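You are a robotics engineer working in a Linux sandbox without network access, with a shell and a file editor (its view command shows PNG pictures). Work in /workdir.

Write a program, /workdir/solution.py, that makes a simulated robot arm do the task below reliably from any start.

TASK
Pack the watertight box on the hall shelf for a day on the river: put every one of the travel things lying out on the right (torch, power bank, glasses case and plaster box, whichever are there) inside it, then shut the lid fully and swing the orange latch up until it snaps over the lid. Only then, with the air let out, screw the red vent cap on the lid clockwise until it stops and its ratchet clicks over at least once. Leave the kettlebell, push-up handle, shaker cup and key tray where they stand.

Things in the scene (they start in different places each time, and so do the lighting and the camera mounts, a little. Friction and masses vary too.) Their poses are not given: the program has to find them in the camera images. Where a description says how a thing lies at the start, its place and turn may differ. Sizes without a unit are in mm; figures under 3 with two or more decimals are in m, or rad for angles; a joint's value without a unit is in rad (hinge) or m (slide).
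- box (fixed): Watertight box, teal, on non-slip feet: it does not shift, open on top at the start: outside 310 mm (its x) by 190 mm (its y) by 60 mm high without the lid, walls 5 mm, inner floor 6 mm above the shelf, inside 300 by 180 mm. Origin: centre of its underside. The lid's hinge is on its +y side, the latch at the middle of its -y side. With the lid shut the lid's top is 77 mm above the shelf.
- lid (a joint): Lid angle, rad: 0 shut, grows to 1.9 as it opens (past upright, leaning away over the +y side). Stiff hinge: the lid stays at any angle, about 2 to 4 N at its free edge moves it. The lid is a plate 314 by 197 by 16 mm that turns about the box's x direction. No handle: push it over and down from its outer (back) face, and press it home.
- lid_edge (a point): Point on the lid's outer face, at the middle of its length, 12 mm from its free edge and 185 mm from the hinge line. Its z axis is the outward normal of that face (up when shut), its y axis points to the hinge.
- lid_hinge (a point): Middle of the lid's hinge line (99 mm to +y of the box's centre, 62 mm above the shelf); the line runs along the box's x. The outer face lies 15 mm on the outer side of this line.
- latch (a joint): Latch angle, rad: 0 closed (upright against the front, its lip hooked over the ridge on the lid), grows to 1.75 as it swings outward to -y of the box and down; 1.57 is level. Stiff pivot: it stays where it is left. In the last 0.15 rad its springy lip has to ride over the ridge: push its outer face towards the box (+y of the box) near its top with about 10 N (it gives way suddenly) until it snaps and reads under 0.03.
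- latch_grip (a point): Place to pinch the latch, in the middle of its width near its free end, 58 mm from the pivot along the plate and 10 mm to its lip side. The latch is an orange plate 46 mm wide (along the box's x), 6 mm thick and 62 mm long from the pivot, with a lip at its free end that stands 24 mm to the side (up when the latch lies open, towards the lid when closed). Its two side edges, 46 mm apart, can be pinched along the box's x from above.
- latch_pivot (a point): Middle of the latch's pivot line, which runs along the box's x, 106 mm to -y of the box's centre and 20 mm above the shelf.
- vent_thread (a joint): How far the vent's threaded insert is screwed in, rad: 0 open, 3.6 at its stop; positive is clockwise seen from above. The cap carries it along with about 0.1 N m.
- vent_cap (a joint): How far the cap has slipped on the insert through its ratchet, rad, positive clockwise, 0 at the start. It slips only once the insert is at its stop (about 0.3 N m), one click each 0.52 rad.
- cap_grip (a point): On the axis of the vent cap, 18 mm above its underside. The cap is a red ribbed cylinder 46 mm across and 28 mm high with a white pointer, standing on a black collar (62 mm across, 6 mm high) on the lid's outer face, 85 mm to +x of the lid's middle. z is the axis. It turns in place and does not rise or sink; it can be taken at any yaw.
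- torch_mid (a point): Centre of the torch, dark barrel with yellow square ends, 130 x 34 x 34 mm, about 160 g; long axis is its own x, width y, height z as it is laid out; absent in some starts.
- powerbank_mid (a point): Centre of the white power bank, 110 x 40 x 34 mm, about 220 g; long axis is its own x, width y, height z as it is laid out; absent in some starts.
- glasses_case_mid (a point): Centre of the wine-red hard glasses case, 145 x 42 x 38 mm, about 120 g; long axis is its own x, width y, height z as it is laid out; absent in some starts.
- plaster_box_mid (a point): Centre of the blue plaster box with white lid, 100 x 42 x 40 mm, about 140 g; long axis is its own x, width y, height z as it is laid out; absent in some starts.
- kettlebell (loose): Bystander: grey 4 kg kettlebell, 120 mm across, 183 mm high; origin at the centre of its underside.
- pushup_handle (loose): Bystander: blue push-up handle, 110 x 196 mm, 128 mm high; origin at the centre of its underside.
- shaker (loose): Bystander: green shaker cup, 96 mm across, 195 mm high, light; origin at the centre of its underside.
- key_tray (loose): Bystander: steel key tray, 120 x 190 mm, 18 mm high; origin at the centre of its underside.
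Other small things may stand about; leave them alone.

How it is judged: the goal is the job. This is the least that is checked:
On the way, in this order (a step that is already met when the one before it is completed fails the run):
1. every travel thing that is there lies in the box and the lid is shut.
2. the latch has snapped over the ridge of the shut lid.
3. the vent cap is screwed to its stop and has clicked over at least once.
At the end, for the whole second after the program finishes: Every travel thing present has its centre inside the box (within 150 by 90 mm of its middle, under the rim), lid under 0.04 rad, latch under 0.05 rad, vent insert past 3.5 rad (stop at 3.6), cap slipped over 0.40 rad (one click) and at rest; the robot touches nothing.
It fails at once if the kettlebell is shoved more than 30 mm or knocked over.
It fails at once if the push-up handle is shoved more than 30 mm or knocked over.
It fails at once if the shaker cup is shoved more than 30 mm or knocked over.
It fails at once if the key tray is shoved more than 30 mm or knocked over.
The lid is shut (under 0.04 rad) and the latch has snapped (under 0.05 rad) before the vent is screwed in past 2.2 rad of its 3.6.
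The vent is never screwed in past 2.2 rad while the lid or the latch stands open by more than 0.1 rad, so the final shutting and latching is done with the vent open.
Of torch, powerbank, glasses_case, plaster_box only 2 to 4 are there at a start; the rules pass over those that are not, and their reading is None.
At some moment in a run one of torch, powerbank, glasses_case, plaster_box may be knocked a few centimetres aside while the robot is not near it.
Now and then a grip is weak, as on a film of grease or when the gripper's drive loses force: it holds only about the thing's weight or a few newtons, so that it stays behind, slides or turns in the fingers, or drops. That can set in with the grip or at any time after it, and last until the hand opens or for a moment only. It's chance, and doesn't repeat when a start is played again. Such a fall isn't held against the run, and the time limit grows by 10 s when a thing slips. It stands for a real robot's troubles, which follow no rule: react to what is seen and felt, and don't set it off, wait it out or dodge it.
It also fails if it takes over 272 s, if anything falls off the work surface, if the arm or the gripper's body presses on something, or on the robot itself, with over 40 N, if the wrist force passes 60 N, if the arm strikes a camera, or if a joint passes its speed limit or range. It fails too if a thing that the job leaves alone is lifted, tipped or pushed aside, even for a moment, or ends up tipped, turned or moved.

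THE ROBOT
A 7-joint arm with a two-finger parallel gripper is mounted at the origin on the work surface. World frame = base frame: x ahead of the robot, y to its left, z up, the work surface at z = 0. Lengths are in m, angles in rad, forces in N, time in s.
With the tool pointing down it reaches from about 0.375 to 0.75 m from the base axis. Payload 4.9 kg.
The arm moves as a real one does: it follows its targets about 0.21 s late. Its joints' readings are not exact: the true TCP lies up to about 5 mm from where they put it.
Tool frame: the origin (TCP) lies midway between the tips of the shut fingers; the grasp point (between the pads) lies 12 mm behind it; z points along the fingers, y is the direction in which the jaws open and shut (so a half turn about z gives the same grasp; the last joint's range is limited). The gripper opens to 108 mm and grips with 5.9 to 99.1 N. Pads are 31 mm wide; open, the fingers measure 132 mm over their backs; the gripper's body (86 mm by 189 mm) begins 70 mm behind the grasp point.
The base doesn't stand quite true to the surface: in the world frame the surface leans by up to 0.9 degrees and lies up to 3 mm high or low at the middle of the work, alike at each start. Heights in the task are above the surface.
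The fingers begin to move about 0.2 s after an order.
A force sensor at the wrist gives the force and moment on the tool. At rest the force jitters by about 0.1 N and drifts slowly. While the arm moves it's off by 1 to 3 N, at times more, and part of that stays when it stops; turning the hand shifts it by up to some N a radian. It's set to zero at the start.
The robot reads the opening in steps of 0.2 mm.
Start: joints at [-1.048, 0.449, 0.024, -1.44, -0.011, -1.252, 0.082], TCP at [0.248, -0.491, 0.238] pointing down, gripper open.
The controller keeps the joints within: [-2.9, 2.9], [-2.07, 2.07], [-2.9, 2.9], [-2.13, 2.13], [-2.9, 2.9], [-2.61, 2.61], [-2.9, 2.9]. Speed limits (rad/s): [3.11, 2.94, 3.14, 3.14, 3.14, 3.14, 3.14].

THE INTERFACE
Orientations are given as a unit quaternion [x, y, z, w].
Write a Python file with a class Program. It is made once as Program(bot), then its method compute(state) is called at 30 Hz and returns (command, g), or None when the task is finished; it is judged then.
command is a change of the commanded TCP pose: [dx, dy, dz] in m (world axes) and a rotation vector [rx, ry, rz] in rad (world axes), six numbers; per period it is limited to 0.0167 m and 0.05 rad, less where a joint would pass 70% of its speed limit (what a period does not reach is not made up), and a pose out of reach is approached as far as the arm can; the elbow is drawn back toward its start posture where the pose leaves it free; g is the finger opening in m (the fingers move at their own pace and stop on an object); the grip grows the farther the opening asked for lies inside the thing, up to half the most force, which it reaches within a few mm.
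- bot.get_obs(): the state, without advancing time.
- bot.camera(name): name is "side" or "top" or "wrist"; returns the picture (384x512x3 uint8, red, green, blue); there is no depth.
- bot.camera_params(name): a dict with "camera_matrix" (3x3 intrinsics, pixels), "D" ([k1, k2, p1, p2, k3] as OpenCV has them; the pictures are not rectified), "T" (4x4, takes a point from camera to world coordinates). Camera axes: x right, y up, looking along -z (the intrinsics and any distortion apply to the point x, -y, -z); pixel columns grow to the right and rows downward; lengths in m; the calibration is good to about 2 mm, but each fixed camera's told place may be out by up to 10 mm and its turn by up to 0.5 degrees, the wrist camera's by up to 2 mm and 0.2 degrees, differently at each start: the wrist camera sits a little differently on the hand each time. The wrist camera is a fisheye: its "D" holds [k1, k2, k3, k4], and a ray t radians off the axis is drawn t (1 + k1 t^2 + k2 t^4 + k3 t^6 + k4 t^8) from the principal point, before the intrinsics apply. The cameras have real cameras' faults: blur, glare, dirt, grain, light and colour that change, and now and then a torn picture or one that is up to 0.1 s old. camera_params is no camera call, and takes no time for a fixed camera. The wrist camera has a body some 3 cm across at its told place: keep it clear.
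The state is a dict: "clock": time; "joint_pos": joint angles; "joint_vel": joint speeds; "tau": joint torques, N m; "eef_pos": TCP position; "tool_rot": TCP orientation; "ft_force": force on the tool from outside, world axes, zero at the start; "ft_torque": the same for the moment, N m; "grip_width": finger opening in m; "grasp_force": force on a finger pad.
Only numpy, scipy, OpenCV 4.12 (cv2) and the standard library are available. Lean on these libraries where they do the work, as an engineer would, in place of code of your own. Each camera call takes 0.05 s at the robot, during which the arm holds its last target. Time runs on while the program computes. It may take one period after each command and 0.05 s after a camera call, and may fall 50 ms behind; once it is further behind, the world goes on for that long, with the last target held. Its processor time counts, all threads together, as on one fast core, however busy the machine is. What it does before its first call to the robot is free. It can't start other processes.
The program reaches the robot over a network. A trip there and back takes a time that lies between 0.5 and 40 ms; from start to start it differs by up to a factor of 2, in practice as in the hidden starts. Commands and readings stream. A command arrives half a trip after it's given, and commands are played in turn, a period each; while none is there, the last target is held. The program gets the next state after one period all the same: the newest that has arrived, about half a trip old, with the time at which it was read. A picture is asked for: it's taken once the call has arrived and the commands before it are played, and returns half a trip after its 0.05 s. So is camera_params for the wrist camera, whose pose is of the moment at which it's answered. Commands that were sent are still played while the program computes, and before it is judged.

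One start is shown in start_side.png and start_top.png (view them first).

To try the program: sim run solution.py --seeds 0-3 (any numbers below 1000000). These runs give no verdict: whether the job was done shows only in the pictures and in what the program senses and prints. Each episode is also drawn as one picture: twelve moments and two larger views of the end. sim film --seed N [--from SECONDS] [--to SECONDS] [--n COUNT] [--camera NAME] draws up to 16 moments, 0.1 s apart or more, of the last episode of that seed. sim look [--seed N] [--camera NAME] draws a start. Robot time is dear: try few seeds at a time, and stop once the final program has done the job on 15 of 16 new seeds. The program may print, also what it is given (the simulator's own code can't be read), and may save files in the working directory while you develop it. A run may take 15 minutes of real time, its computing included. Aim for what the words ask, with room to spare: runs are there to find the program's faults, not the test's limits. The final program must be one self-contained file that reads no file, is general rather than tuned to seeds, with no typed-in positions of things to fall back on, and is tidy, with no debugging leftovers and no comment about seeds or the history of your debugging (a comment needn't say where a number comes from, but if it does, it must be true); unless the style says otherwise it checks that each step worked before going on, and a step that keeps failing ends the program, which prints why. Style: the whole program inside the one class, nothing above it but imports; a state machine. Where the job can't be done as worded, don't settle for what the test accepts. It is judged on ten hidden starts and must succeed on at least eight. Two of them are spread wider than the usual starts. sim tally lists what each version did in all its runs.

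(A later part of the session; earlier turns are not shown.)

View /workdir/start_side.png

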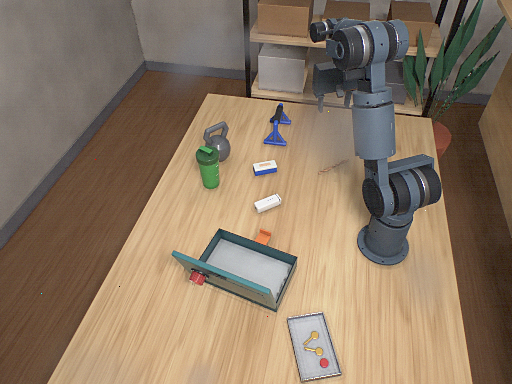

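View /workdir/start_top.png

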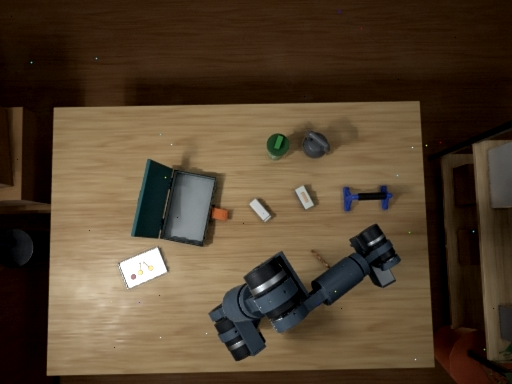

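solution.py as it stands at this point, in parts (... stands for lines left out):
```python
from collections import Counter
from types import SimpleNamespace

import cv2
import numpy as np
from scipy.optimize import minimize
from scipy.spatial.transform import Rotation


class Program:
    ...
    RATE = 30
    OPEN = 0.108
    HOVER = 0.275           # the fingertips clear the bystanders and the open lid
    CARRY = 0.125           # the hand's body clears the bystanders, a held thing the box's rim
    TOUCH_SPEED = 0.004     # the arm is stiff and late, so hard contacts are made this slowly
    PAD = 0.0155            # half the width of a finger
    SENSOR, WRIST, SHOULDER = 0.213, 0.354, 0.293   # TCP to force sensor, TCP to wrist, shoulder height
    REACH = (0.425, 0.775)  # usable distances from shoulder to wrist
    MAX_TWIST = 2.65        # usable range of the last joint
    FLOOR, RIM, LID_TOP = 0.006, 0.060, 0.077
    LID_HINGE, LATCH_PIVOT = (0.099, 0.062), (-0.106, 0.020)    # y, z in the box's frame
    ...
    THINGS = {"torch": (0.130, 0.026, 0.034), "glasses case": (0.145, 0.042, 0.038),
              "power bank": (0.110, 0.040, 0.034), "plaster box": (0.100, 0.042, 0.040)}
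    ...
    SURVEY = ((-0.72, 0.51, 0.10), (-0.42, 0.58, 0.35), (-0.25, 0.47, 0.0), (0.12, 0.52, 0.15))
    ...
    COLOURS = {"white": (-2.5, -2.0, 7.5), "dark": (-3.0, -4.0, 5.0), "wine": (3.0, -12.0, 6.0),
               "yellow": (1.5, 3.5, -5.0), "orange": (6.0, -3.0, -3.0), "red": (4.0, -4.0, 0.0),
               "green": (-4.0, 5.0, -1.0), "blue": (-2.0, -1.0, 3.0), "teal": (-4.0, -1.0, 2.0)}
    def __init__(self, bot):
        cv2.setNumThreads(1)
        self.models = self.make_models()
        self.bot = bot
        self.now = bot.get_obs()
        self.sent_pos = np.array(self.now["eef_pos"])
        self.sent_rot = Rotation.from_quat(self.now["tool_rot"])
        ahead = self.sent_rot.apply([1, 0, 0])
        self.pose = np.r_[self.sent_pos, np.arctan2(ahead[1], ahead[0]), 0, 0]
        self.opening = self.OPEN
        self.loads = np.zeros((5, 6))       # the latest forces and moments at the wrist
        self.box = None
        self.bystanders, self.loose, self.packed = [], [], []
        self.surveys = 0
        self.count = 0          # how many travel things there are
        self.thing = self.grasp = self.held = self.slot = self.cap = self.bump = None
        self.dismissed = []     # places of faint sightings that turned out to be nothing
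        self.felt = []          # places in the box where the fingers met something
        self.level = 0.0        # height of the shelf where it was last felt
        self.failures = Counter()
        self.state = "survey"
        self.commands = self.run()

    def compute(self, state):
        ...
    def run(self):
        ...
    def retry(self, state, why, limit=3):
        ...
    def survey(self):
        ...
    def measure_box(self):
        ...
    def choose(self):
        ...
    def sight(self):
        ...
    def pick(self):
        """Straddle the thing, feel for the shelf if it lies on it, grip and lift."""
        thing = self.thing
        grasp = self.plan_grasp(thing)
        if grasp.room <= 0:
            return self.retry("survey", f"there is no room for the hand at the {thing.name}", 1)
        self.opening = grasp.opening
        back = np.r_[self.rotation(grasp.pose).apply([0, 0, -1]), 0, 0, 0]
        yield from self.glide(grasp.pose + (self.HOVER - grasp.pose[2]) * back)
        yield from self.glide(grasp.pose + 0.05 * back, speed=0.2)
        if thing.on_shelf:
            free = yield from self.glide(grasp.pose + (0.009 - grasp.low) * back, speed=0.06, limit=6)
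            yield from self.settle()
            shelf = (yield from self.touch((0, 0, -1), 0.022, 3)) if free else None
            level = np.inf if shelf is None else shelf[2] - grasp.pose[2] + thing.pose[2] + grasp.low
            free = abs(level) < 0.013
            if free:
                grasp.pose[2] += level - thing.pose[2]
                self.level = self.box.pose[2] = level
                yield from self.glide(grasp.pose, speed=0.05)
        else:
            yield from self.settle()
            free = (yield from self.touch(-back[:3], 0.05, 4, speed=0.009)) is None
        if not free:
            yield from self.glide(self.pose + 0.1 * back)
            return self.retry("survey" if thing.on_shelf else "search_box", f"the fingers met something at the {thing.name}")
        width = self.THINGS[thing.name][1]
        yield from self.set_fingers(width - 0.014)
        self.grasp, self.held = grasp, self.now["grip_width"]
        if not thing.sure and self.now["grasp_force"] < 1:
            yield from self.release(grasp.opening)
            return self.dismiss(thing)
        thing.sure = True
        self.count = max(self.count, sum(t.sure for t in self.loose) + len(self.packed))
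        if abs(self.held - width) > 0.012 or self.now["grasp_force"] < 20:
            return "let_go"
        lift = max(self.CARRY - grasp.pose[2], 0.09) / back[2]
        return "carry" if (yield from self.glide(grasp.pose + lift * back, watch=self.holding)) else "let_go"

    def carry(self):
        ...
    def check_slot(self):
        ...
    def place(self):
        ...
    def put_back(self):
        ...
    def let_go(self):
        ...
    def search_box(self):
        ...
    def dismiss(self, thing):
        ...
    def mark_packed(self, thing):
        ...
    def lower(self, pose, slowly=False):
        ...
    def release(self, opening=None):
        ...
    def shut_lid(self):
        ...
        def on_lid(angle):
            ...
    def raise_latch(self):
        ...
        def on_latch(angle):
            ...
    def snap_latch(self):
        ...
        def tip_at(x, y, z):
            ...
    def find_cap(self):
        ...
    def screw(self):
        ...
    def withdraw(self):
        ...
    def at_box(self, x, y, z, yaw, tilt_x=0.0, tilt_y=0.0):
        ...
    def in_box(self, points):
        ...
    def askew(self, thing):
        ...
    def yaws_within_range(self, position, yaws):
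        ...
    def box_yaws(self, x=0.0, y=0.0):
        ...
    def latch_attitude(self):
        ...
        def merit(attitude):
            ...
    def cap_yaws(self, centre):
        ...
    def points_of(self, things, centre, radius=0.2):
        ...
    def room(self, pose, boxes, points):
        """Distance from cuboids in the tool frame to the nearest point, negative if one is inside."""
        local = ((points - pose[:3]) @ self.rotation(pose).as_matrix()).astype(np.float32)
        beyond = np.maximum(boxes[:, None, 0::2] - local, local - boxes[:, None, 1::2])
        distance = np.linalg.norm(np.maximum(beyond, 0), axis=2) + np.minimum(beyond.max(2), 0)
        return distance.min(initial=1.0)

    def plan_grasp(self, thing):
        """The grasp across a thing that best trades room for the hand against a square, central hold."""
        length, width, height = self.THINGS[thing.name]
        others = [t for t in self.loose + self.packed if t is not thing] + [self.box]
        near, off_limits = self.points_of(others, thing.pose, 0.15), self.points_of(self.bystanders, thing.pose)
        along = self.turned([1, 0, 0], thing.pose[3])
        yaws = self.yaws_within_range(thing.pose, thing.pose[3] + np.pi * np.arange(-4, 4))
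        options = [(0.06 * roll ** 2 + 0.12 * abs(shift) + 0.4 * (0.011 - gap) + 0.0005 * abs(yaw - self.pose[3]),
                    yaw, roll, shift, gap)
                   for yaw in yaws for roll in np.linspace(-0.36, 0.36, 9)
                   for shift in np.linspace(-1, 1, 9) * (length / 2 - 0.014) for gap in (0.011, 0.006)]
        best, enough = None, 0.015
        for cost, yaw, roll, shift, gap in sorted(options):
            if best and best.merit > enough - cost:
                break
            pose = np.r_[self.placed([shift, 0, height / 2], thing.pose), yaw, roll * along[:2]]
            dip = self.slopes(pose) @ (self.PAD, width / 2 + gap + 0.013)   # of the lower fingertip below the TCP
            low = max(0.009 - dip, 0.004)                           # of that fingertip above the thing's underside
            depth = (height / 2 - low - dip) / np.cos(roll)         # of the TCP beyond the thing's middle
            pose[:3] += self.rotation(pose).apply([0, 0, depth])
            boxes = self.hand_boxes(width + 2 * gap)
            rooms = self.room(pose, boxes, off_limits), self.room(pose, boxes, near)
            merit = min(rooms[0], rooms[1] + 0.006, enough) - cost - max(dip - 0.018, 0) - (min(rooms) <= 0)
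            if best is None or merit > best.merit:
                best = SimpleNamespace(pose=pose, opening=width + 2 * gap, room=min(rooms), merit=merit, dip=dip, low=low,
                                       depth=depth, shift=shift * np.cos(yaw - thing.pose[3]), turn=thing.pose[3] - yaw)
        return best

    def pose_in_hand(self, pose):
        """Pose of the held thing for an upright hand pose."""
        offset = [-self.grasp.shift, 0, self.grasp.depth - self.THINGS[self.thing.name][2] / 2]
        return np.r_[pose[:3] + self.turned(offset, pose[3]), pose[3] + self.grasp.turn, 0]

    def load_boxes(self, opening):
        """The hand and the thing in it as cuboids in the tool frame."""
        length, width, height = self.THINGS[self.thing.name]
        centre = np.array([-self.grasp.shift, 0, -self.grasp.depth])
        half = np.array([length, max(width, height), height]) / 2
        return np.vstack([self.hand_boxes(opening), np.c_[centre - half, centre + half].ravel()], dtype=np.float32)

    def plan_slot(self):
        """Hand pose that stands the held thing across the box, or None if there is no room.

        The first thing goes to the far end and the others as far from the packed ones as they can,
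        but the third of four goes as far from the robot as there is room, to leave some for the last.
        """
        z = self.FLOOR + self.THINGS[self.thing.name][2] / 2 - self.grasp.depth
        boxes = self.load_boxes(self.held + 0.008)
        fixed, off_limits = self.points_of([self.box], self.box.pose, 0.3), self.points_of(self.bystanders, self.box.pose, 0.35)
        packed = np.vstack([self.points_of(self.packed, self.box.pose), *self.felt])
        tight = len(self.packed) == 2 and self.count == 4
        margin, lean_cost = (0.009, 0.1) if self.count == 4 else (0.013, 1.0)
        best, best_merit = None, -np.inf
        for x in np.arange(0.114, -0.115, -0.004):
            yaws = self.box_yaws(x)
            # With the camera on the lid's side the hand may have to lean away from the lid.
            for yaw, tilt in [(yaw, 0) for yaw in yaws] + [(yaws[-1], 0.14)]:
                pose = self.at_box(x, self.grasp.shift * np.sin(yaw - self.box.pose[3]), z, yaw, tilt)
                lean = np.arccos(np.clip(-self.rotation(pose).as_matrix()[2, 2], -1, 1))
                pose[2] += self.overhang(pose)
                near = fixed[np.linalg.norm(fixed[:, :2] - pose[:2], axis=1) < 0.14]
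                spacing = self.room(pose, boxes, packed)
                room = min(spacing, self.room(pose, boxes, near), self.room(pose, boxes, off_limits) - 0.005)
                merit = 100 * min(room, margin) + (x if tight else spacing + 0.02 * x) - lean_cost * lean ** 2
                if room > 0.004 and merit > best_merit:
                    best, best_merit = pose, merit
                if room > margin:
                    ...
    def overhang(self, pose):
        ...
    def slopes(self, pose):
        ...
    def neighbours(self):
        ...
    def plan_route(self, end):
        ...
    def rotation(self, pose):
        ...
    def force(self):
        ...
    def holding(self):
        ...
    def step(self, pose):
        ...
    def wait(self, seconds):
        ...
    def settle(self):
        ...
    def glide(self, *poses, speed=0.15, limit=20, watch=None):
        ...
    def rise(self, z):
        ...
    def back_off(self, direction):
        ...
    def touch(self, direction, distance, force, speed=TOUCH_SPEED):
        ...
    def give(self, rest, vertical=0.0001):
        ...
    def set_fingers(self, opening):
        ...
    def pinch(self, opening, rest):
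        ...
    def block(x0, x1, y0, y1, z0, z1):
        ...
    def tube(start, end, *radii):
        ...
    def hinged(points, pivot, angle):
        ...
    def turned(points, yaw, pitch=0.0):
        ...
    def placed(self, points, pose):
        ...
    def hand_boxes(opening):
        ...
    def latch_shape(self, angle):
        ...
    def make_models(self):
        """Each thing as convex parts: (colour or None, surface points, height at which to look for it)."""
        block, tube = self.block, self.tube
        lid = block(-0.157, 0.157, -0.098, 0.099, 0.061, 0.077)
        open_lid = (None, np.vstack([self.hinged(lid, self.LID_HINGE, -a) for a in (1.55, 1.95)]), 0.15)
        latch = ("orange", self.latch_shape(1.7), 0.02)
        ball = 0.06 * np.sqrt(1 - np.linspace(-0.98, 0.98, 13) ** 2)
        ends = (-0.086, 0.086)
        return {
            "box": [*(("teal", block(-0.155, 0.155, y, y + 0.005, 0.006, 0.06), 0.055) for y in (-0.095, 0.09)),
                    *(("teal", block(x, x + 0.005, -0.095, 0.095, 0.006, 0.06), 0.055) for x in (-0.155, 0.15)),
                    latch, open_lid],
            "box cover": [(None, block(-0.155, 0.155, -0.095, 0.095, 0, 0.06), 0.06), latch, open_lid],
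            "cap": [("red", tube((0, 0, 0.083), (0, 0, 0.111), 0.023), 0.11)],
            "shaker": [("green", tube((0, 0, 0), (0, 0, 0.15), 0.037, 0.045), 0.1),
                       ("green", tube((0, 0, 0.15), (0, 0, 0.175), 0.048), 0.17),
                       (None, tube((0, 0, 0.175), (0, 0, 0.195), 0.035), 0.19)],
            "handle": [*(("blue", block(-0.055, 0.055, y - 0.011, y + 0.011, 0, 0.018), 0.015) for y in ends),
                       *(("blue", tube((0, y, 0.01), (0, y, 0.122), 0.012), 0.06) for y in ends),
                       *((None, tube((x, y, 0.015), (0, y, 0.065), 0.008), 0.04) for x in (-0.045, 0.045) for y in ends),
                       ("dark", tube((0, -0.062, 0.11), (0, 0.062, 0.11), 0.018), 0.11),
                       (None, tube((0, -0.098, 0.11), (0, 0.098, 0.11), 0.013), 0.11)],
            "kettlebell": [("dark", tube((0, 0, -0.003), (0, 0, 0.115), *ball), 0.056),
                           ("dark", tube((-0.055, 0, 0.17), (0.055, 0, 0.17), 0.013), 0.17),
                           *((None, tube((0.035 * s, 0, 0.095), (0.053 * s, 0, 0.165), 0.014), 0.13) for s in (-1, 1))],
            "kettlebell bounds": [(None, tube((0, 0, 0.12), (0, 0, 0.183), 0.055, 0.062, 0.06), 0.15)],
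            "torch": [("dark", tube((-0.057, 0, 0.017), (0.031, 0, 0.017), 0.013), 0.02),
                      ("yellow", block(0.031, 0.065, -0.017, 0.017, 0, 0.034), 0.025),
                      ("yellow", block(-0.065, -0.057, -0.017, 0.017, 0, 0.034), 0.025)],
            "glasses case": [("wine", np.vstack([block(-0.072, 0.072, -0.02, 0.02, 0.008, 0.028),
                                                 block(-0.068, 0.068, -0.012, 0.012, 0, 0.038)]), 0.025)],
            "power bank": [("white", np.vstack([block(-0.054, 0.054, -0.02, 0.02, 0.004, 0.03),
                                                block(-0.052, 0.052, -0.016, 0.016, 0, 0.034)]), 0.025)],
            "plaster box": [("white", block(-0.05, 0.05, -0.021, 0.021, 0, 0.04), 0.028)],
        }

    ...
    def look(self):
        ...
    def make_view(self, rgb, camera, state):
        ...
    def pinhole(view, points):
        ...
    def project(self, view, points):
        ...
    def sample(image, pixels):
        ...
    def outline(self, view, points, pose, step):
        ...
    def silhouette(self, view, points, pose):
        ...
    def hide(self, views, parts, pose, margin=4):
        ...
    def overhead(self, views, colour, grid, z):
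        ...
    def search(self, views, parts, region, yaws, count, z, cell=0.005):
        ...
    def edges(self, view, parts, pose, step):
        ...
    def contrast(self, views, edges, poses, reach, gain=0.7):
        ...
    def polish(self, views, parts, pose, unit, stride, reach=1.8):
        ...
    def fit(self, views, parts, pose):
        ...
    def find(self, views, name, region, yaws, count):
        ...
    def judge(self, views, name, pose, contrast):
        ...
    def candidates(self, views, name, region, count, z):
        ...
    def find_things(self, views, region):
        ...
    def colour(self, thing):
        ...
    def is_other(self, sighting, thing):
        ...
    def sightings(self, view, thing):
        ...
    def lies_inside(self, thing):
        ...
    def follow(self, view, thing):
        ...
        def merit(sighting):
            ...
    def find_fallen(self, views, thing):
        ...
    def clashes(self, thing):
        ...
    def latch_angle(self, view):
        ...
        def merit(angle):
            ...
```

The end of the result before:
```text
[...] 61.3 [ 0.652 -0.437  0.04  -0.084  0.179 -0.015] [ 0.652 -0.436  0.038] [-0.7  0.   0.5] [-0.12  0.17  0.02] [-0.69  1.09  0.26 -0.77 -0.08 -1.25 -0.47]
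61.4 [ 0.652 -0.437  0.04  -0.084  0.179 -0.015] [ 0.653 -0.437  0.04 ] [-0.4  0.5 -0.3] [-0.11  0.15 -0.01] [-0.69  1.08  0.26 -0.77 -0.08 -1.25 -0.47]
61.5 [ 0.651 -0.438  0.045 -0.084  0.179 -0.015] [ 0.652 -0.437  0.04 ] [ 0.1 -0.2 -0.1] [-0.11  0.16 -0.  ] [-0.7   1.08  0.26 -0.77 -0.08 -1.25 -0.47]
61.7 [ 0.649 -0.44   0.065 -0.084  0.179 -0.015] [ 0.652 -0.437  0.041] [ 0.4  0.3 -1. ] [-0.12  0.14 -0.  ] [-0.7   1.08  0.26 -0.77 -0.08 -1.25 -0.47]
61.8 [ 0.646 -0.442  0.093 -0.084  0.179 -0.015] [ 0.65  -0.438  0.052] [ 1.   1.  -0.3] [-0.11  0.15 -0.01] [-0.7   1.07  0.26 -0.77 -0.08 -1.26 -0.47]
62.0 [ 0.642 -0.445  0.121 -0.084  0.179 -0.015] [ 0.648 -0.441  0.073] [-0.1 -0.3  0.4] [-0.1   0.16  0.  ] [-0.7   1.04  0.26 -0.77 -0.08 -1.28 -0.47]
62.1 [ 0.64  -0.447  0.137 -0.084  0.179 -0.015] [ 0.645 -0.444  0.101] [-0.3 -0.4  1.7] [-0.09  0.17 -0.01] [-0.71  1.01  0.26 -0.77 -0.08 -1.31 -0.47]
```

```bash
cd /workdir && cat > dev/k116.py <<'EOF'
import pickle,numpy as np,sys,cv2
sys.path.insert(0,'/workdir')
import solution
from types import SimpleNamespace as N
np.set_printoptions(precision=4,suppress=True,linewidth=220)
sh,log=pickle.load(open('/workdir/data/r116.pkl','rb'))
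class B:
    def get_obs(s): return log[0][0]
p=solution.Program(B())
p.box=N(name='box',pose=np.array([0.4832, 0.2158, 0.0024, -0.1285, 0.0]))
p.bystanders=[N(name=n,pose=np.array(q)) for n,q in [('shaker', [0.7173, -0.1012, 0.0, -0.1037, 0.0]), ('handle', [0.5411, -0.5738, 0.0, 0.0941, 0.0]), ('kettlebell', [0.7431, -0.3688, 0.0, 0.1103, 0.0])]]
t=N(name='power bank',pose=np.array([0.6244, -0.4322, 0.0024, 3.058, 0.0]));p.loose=[t];p.pose[3]=-0.08
g=p.plan_grasp(t);print(g)
for b in p.bystanders:
    pts=p.points_of([b],t.pose)
    print(b.name,[round(float(p.room(g.pose,p.hand_boxes(g.opening)[i:i+1],pts)),4) for i in range(7)],
      [round(float(p.room(np.r_[0.652,-0.436,0.033,g.pose[3:]],p.hand_boxes(g.opening)[i:i+1],pts)),4) for i in range(7)])
ims=[]
for i,s in enumerate(sh[:14]):
    v=p.make_view(s[1].astype(float),s[2],s[3]);k=p.bystanders[2]
    pose,sc=p.fit([v],p.models['kettlebell'],k.pose);print(i,s[4],round(s[3]['clock'],1),pose,round(sc,2))
    if i in (0,1,2,5,7,8):
        im=cv2.resize(s[1][...,::-1],None,fx=3,fy=3,interpolation=cv2.INTER_CUBIC)
        for b in p.bystanders:
          for _,pts,_ in p.models[b.name]:
            px=p.project(v,p.placed(p.outline(v,pts,b.pose,2),b.pose));cv2.polylines(im,[np.int32((px+0.5)*3)],True,(0,0,255))
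        c=p.project(v,p.placed([[0,0,0.11]],k.pose))[0]*3
        ims.append(cv2.getRectSubPix(im,(560,560),tuple(map(float,c))))
cv2.imwrite('/workdir/m.png',np.vstack([np.hstack(ims[:3]),np.hstack(ims[3:6])]))
EOF
python3 dev/k116.py
```

View /workdir/m.png

```text
namespace(pose=array([ 0.6558, -0.4341,  0.0128, -0.0836,  0.1794, -0.015 ]), opening=0.062, room=np.float32(0.008979527), merit=np.float64(0.0033437309529397155), dip=np.float64(0.006466035764773368), low=0.004, depth=np.float64(0.006641262512655833), shift=np.float64(0.03075), turn=np.float64(3.141592653589793))
shaker [1.0, 1.0, 1.0, 1.0, 1.0, 1.0, 1.0] [1.0, 1.0, 1.0, 1.0, 1.0, 1.0, 1.0]
handle [0.0473, 0.0879, 0.0661, 0.1016, 0.0141, 0.0931, 0.1059] [0.046, 0.0872, 0.0674, 0.1052, 0.0129, 0.0995, 0.1145]
kettlebell [0.0676, 0.0165, 0.0744, 0.0225, 0.009, 0.0095, 0.0143] [0.0684, 0.0178, 0.0829, 0.0226, 0.0104, 0.0161, 0.032]
0 survey 2.0 [ 0.7423 -0.3705  0.     -0.1538  0.    ] 0.46
1 survey 3.8 [ 0.7435 -0.3679  0.      0.109   0.    ] 0.52
2 survey 5.4 [ 0.7311 -0.3808  0.      0.0202  0.    ] 0.0
3 survey 7.2 [ 0.7432 -0.3694  0.     -0.0306  0.    ] 0.4
4 measure_box 12.6 [ 0.7311 -0.3808  0.      0.0202  0.    ] 0.0
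5 sight 15.7 [ 0.7311 -0.3808  0.      0.0202  0.    ] 0.0
6 sight 35.8 [ 0.7311 -0.3808  0.      0.0202  0.    ] 0.0
7 sight 57.2 [ 0.7401 -0.3645  0.      0.0695  0.    ] 0.38
8 sight 58.5 [ 0.7417 -0.3594  0.      0.25    0.    ] 0.3
9 survey 64.5 [ 0.745  -0.3708  0.      0.0041  0.    ] 0.45
10 survey 66.3 [ 0.743  -0.3684  0.      0.0622  0.    ] 0.56
11 survey 67.9 [ 0.748  -0.3693  0.      0.0317  0.    ] 0.35
12 survey 69.8 [ 0.7432 -0.3663  0.      0.1943  0.    ] 0.33
13 sight 74.1 [ 0.7424 -0.3598  0.     -0.0448  0.    ] 0.32
```

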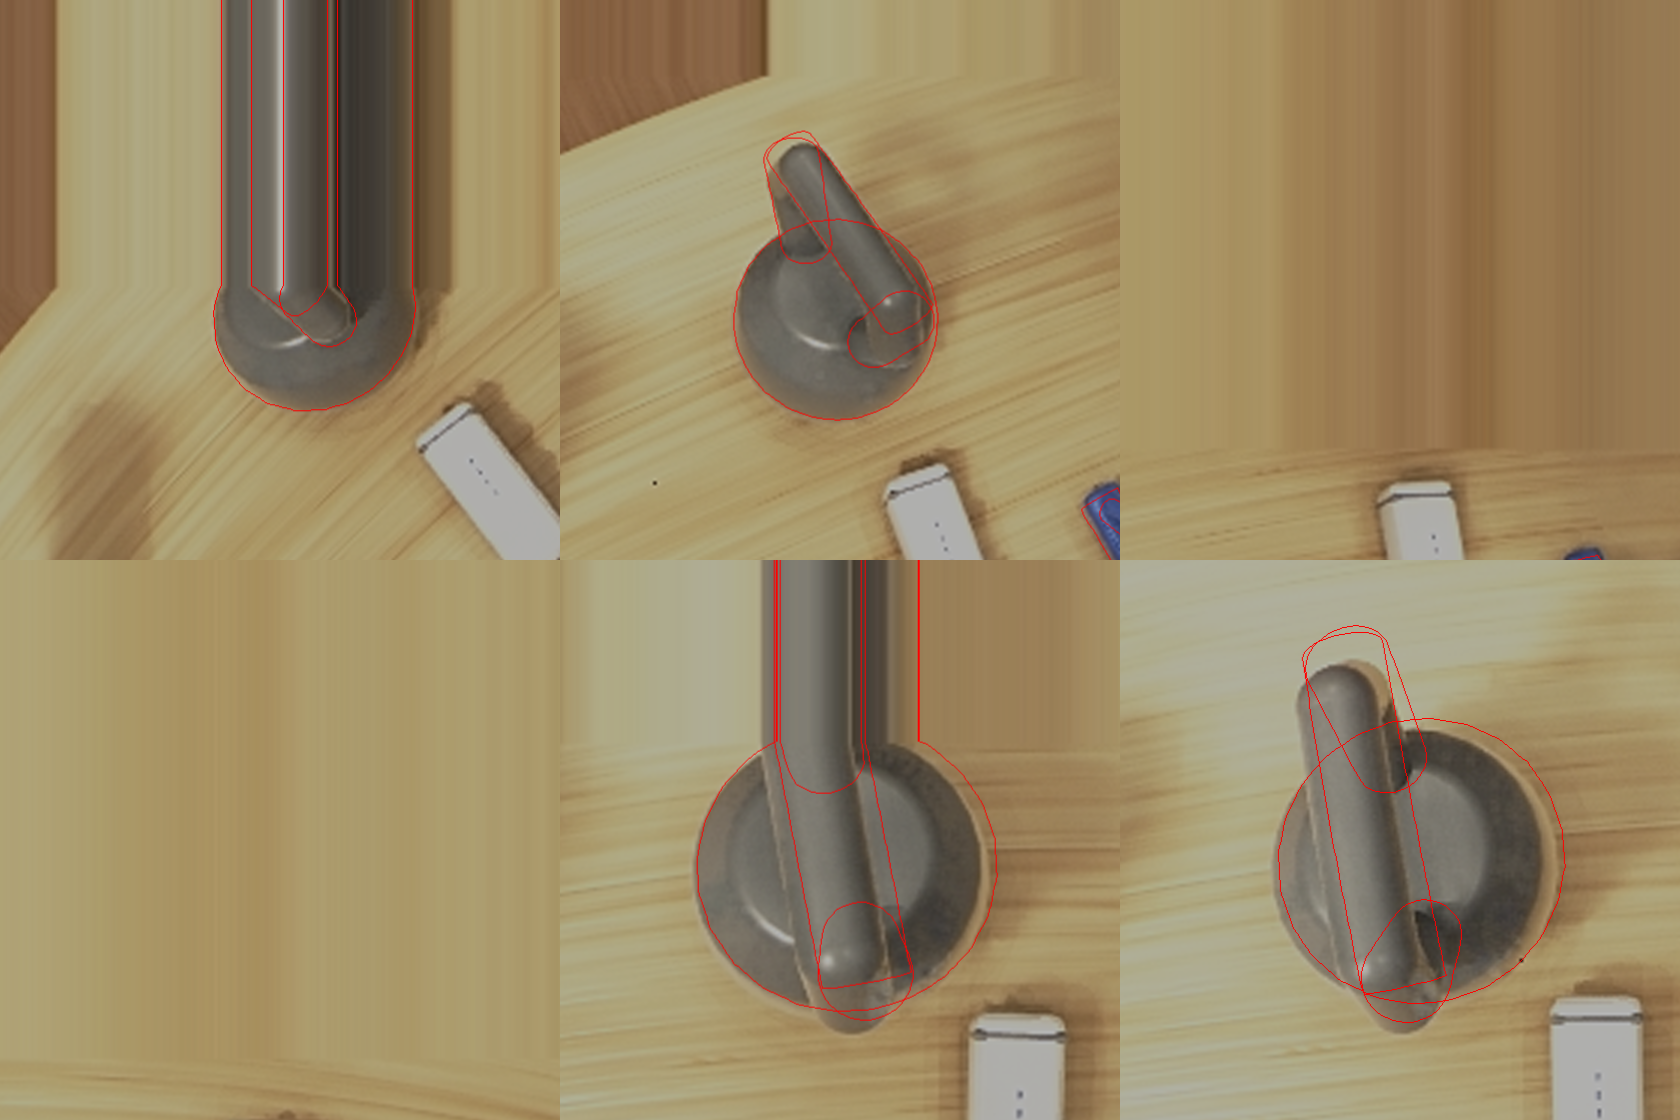

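```bash
cd /workdir && cp solution.py dev/v12.py && python3 - <<'EOF'
s=open('solution.py').read()
def rep(a,b):
    global s
    assert s.count(a)==1,(s.count(a),a)
    s=s.replace(a,b)
i=s.index('    def plan_grasp(self, thing):');j=s.index('    def pose_in_hand(self, pose):')
s=s[:i]+'''    def plan_grasp(self, thing):
        """The grasp across a thing that best trades room for the hand against a square, central hold.

        In a tight spot the hand may roll about the thing, shift along it, or come in skewed and turn it as it grips.
        """
        others = [t for t in self.loose + self.packed if t is not thing] + [self.box]
        near = self.points_of(others, thing.pose, 0.15)
        off_limits = np.vstack([self.points_of(self.bystanders, thing.pose), *self.met])
        limits, enough = np.array([0.36, self.THINGS[thing.name][0] / 2 - 0.014, 0.3]), 0.02

        def cost(yaw, gap, shares):
            roll, shift, skew = shares * limits
            return 0.06 * roll ** 2 + 0.12 * abs(shift) + 0.03 * abs(skew) + 0.4 * (0.011 - gap) + 0.0005 * abs(yaw - self.pose[3])

        def rate(yaw, gap, shares):
            grasp = self.make_grasp(thing, yaw, gap, *shares * limits)
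            boxes = self.hand_boxes(grasp.opening)
            rooms = np.array([self.room(grasp.pose, boxes, points) for points in (off_limits, near)])
            if abs(grasp.skew) > 0.02:
                swung = self.thing_box(thing, grasp)
                rooms = np.minimum(rooms, [self.room(grasp.pose, swung, points) for points in (off_limits, near)])
            grasp.room, grasp.option = rooms.min(), (yaw, gap, shares)
            grasp.merit = (min(rooms[0], rooms[1] + 0.011, enough) - cost(yaw, gap, shares)
                           - max(grasp.dip - 0.018, 0) - (grasp.room <= 0))
            return grasp

        yaws = self.yaws_within_range(thing.pose, thing.pose[3] + np.pi * np.arange(-4, 4))
        grid = np.mgrid[-1:1:5j, -1:1:7j, -1:1:3j].reshape(3, -1).T
        options = sorted(product(yaws, (0.011, 0.006), grid), key=lambda option: cost(*option))
        best = first = rate(*options[0])
        for option in options[1:]:
            if best.merit > enough - cost(*option):
                break
            best = max(best, rate(*option), key=lambda grasp: grasp.merit)
        if best is first and best.room > 0.009:
            return best
        yaw, gap, start = best.option
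        simplex = np.vstack([start, start - 0.25 * np.diag(np.copysign(1, start))])
        fine = minimize(lambda shares: -rate(yaw, gap, shares).merit, start, method="Nelder-Mead", bounds=[(-1, 1)] * 3,
                        options={"initial_simplex": simplex, "xatol": 0.03, "maxfev": 60})
        return rate(yaw, gap, fine.x)

    def make_grasp(self, thing, yaw, gap, roll, shift, skew):
        """The hand's pose and opening for a grasp, and how the thing will sit in it."""
        _, width, height = self.THINGS[thing.name]
        opening = (width + 2 * self.PAD * abs(np.sin(skew))) / np.cos(skew) + 2 * gap
        pose = np.r_[self.placed([shift, 0, height / 2], thing.pose), yaw + skew, self.turned([roll, 0, 0], thing.pose[3] + skew)[:2]]
        dip = self.slopes(pose) @ (self.PAD, opening / 2 + 0.013)   # of the lower fingertip below the TCP
        low = max(0.009 - dip, 0.004)                               # of that fingertip above the thing's underside
        depth = (height / 2 - low - dip) / np.cos(roll)             # of the TCP beyond the thing's middle
        pose[:3] += self.rotation(pose).apply([0, 0, depth])
        return SimpleNamespace(pose=pose, opening=opening, dip=dip, low=low, depth=depth, skew=skew,
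                               shift=shift * np.cos(yaw - thing.pose[3]), turn=thing.pose[3] - yaw)

    def bump_point(self):
        """Where the line of force of the last bump enters the hand: a list of one point, or of none."""
        force, moment = self.bump.reshape(2, 3)
        through = self.pose[:3] + self.rotation(self.pose).apply([0, 0, -self.SENSOR]) + np.cross(force, moment) / (force @ force)
        line = through + np.outer(np.arange(-0.3, 0.3, 0.002), force / np.linalg.norm(force))
        return [point for point in line if self.room(self.pose, self.hand_boxes(self.opening), point[None]) < 0.002][:1]

'''+s[j:]
rep('''    def load_boxes(self, opening):
        """The hand and the thing in it as cuboids in the tool frame."""
        length, width, height = self.THINGS[self.thing.name]
        centre = np.array([-self.grasp.shift, 0, -self.grasp.depth])
        half = np.array([length, max(width, height), height]) / 2
        return np.vstack([self.hand_boxes(opening), np.c_[centre - half, centre + half].ravel()], dtype=np.float32)
''','''    def thing_box(self, thing, grasp):
        """A gripped thing as a cuboid in the tool frame."""
        length, width, height = self.THINGS[thing.name]
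        centre = np.array([-grasp.shift, 0, -grasp.depth])
        half = np.array([length, max(width, height), height]) / 2
        return np.float32(np.c_[centre - half, centre + half].reshape(1, 6))

    def load_boxes(self, opening):
        """The hand and the thing in it as cuboids in the tool frame."""
        return np.vstack([self.hand_boxes(opening), self.thing_box(self.thing, self.grasp)])
''')
rep('from collections import Counter\n','from collections import Counter\nfrom itertools import product\n')
rep('''        self.felt = []          # places in the box where the fingers met something
''','''        self.felt = []          # places in the box where the fingers met something
        self.met = []           # places where the hand met something on its way to the present thing
''')
rep('''speed=0.06, limit=6)
            yield from self.settle()
            shelf =''','''speed=0.06, limit=6)
            if not free:
                self.met += self.bump_point()
            yield from self.settle()
            shelf =''')
rep('''        thing.sure = True
        self.count''','''        thing.sure, self.met = True, []
        self.count''')
rep('''tube((0, 0, 0.12), (0, 0, 0.183), 0.055, 0.062, 0.06), 0.15)],''','''tube((0, 0, 0.12), (0, 0, 0.183), 0.055, 0.062, 0.06), 0.15),
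                                  *((None, tube((0.052 * s, 0, 0.11), (0.06 * s, 0, 0.18), 0.014), 0.15) for s in (-1, 1))],''')
open('solution.py','w').write(s)
EOF
cat > dev/mc.py <<'EOF'
import pickle,numpy as np,sys,time
sys.path[:0]=['/workdir','/workdir/dev']
import solution,v12
from types import SimpleNamespace as N
np.set_printoptions(precision=4,suppress=True,linewidth=220)
sh,log=pickle.load(open('/workdir/data/r116.pkl','rb'))
class B:
    def get_obs(s): return log[0][0]
p=solution.Program(B());o=v12.Program(B());o.models=p.models
box=N(name='box',pose=np.array([0.4832, 0.2158, 0.0024, -0.1285, 0.0]))
def setup(by,t,extra=[]):
    for q in (p,o): q.box=box;q.bystanders=by;q.loose=[t]+extra;q.pose[3]=-0.5;q.thing=t
by=[N(name=n,pose=np.array(q)) for n,q in [('shaker', [0.7173, -0.1012, 0.0, -0.1037, 0.0]), ('handle', [0.5411, -0.5738, 0.0, 0.0941, 0.0]), ('kettlebell', [0.7431, -0.3688, 0.0, 0.1103, 0.0])]]
t=N(name='power bank',pose=np.array([0.6244, -0.4322, 0.0024, 3.058, 0.0]),on_shelf=True);setup(by,t)
t0=time.time();g=p.plan_grasp(t);print(time.time()-t0,g)
p.pose=np.array([0.652,-0.437,0.04,-0.084,0.179,-0.015]);p.opening=0.062;p.bump=np.array([-5.9,-0.6,-2.7,-0.15,0.65,0.52]);print(p.bump_point())
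p.met=p.bump_point();print(p.plan_grasp(t));p.met=[]
rng=np.random.default_rng(0);R=[];U=rng.uniform
while len(R)<150:
    by=[N(name='shaker',pose=np.r_[U(.6,.78),U(-.17,0.0),0,0,0]),N(name='handle',pose=np.r_[U(.45,.62),U(-.63,-.52),0,U(-.5,.5),0]),N(name='kettlebell',pose=np.r_[U(.68,.8),U(-.42,-.26),0,U(-.5,.5),0])]
    t=N(name=rng.choice(list(p.THINGS)),pose=np.r_[U(.42,.68),U(-.5,-.05),0,U(0,6.28),0],on_shelf=True)
    if np.hypot(*t.pose[:2])>0.78: continue
    setup(by,t)
    from scipy.spatial import cKDTree
    pts=p.points_of(by,t.pose,0.3)
    d=cKDTree(pts).query(p.points_of([t],t.pose))[0].min() if len(pts) else 1
    if d<0.012 or d>0.07 or any(np.linalg.norm(b.pose[:2]-t.pose[:2])<0.06 for b in by): continue
    t0=time.time();a=o.plan_grasp(t);t1=time.time();b=p.plan_grasp(t);t2=time.time()
    R.append((a.room,b.room,t1-t0,t2-t1,abs(b.skew),d,abs(b.shift),b.dip))
R=np.array(R)
for th in (0,0.005,0.01,0.015): print(th,(R[:,0]<=th).mean(),(R[:,1]<=th).mean())
print('time',R[:,2:4].mean(0),R[:,2:4].max(0),'skewed',(R[:,4]>0.02).mean(),'dip max',R[:,7].max());print(R[np.argsort(R[:,1])[:12]])
EOF
python3 dev/mc.py; awk 'length>130{print FILENAME": "FNR": "length}' solution.py
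```

```text
0.4536151885986328 namespace(pose=array([ 0.6496, -0.4336,  0.0133, -0.0332,  0.196 , -0.0065]), opening=np.float64(0.06361423546843759), dip=np.float64(0.006894197513615865), low=0.004, depth=np.float64(0.006225092050220783), skew=np.float64(0.050389551982748144), shift=np.float64(0.024561866312503), turn=np.float64(3.141592653589793), room=np.float32(0.012458535), option=(np.float64(-0.08359265358979329), 0.011, array([-0.5447, -0.5991,  0.168 ])), merit=np.float64(0.005484314925090149))
[array([ 0.6671, -0.3747,  0.1613])]
namespace(pose=array([ 0.6399, -0.4329,  0.0114, -0.0882,  0.0989, -0.0087]), opening=np.float64(0.06214246171764731), dip=np.float64(0.003844974079495184), low=np.float64(0.005155025920504815), depth=np.float64(0.008039553800160743), skew=np.float64(-0.004581962334500648), shift=np.float64(0.015164030771678725), turn=np.float64(3.141592653589793), room=np.float32(0.0055110864), option=(np.float64(-0.08359265358979329), 0.011, array([-0.2757, -0.3699, -0.0153])), merit=np.float64(0.002962867462502203))
0 0.04 0.02
0.005 0.06 0.04666666666666667
0.01 0.08666666666666667 0.07333333333333333
0.015 0.19333333333333333 0.08
time [0.0741 0.1242] [0.5629 0.9314] skewed 0.09333333333333334 dip max 0.01713302202543207
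[[-0.0149 -0.0073  0.5557  0.9314  0.2997  0.0158  0.051   0.0084]
 [-0.0051 -0.0033  0.1157  0.202   0.0443  0.013   0.041   0.0157]
 [-0.0023 -0.0007  0.5442  0.8931  0.0008  0.0316  0.0018  0.0159]
 [-0.0008  0.      0.2086  0.3914  0.2516  0.0374  0.041   0.0171]
 [-0.0038  0.0003  0.213   0.3839  0.3     0.0228  0.041   0.0063]
 [ 0.0011  0.0011  0.2684  0.4566  0.      0.0379  0.      0.0159]
 [ 0.0028  0.0029  0.5329  0.8882  0.007   0.0295  0.0409  0.0153]
 [ 0.0031  0.0064  0.5117  0.7085  0.0365  0.026   0.0215  0.0005]
 [ 0.0096  0.0096  0.2397  0.3633  0.      0.0358  0.0585  0.0081]
 [ 0.0086  0.0096  0.5629  0.9056  0.0304  0.0318  0.051   0.0132]
 [ 0.0093  0.0097  0.4942  0.7238  0.0026  0.021   0.0273  0.0117]
 [ 0.0081  0.0123  0.4396  0.6216  0.0157  0.0199  0.0236  0.0004]]
solution.py: 558: 131
solution.py: 592: 134
```

```bash
cd /workdir && python3 - <<'EOF'
s=open('solution.py').read()
def rep(a,b):
    global s
    assert s.count(a)==1,(s.count(a),a)
    s=s.replace(a,b)
rep('''            if abs(grasp.skew) > 0.02:
                swung = self.thing_box(thing, grasp)
                rooms = np.minimum(rooms, [self.room(grasp.pose, swung, points) for points in (off_limits, near)])
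''','''            if abs(grasp.skew) > 0.02:      # the thing needs room to turn, though less than the hand needs
                swung = self.thing_box(thing, grasp)
                rooms = np.minimum(rooms, [3 * self.room(grasp.pose, swung, points) for points in (off_limits, near)])
''')
rep('''            return 0.06 * roll ** 2 + 0.12 * abs(shift) + 0.03 * abs(skew) + 0.4 * (0.011 - gap) + 0.0005 * abs(yaw - self.pose[3])
''','''            return (0.06 * roll ** 2 + 0.12 * abs(shift) + 0.03 * abs(skew)
                    + 0.4 * (0.011 - gap) + 0.0005 * abs(yaw - self.pose[3]))
''')
rep('''        pose = np.r_[self.placed([shift, 0, height / 2], thing.pose), yaw + skew, self.turned([roll, 0, 0], thing.pose[3] + skew)[:2]]
''','''        tilt = self.turned([roll, 0, 0], thing.pose[3] + skew)[:2]
        pose = np.r_[self.placed([shift, 0, height / 2], thing.pose), yaw + skew, tilt]
''')
rep('-1:1:5j, -1:1:7j, -1:1:3j','-1:1:5j, -1:1:7j, -1:1:5j')
open('solution.py','w').write(s)
EOF
python3 dev/mc.py
```

```text
0.5661201477050781 namespace(pose=array([ 0.6496, -0.4336,  0.0133, -0.0332,  0.196 , -0.0065]), opening=np.float64(0.06361423546843759), dip=np.float64(0.006894197513615865), low=0.004, depth=np.float64(0.006225092050220783), skew=np.float64(0.050389551982748144), shift=np.float64(0.024561866312503), turn=np.float64(3.141592653589793), room=np.float32(0.012458535), option=(np.float64(-0.08359265358979329), 0.011, array([-0.5447, -0.5991,  0.168 ])), merit=np.float64(0.005484314925090149))
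[array([ 0.6671, -0.3747,  0.1613])]
namespace(pose=array([ 0.6518, -0.4338,  0.0156,  0.0669,  0.2957,  0.0198]), opening=np.float64(0.06715668347817436), dip=np.float64(0.009244277329611156), low=0.004, depth=np.float64(0.003926874221609272), skew=np.float64(0.150455516725552), shift=np.float64(0.026891371426302563), turn=np.float64(3.141592653589793), room=np.float32(0.018397896), option=(np.float64(-0.08359265358979329), 0.011, array([-0.8231, -0.6559,  0.5015])), merit=np.float64(0.0053884600912079555))
0 0.04 0.02
0.005 0.06 0.04666666666666667
0.01 0.08666666666666667 0.06666666666666667
0.015 0.19333333333333333 0.06666666666666667
time [0.0544 0.132 ] [0.4581 1.2424] skewed 0.11333333333333333 dip max 0.01713302202543207
[[-0.0149 -0.0059  0.3928  1.0656  0.174   0.0158  0.051   0.0141]
 [-0.0051 -0.0029  0.0807  0.2514  0.193   0.013   0.041   0.0052]
 [-0.0023 -0.0007  0.4581  1.2424  0.0008  0.0316  0.0018  0.0159]
 [-0.0008  0.      0.1536  0.4477  0.2516  0.0374  0.041   0.0171]
 [-0.0038  0.0003  0.1508  0.4567  0.3     0.0228  0.041   0.0063]
 [ 0.0011  0.0011  0.1904  0.5397  0.      0.0379  0.      0.0159]
 [ 0.0028  0.0029  0.3884  1.0449  0.007   0.0295  0.0409  0.0153]
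 [ 0.0031  0.0064  0.412   0.987   0.0365  0.026   0.0215  0.0005]
 [ 0.0086  0.0096  0.394   1.0625  0.0304  0.0318  0.051   0.0132]
 [ 0.0093  0.0097  0.3511  0.9066  0.0026  0.021   0.0273  0.0117]
 [ 0.0096  0.0154  0.1737  0.4277  0.1107  0.0358  0.0585  0.0088]
 [ 0.0151  0.0155  0.073   0.1923  0.0062  0.0345  0.041   0.0024]]
```

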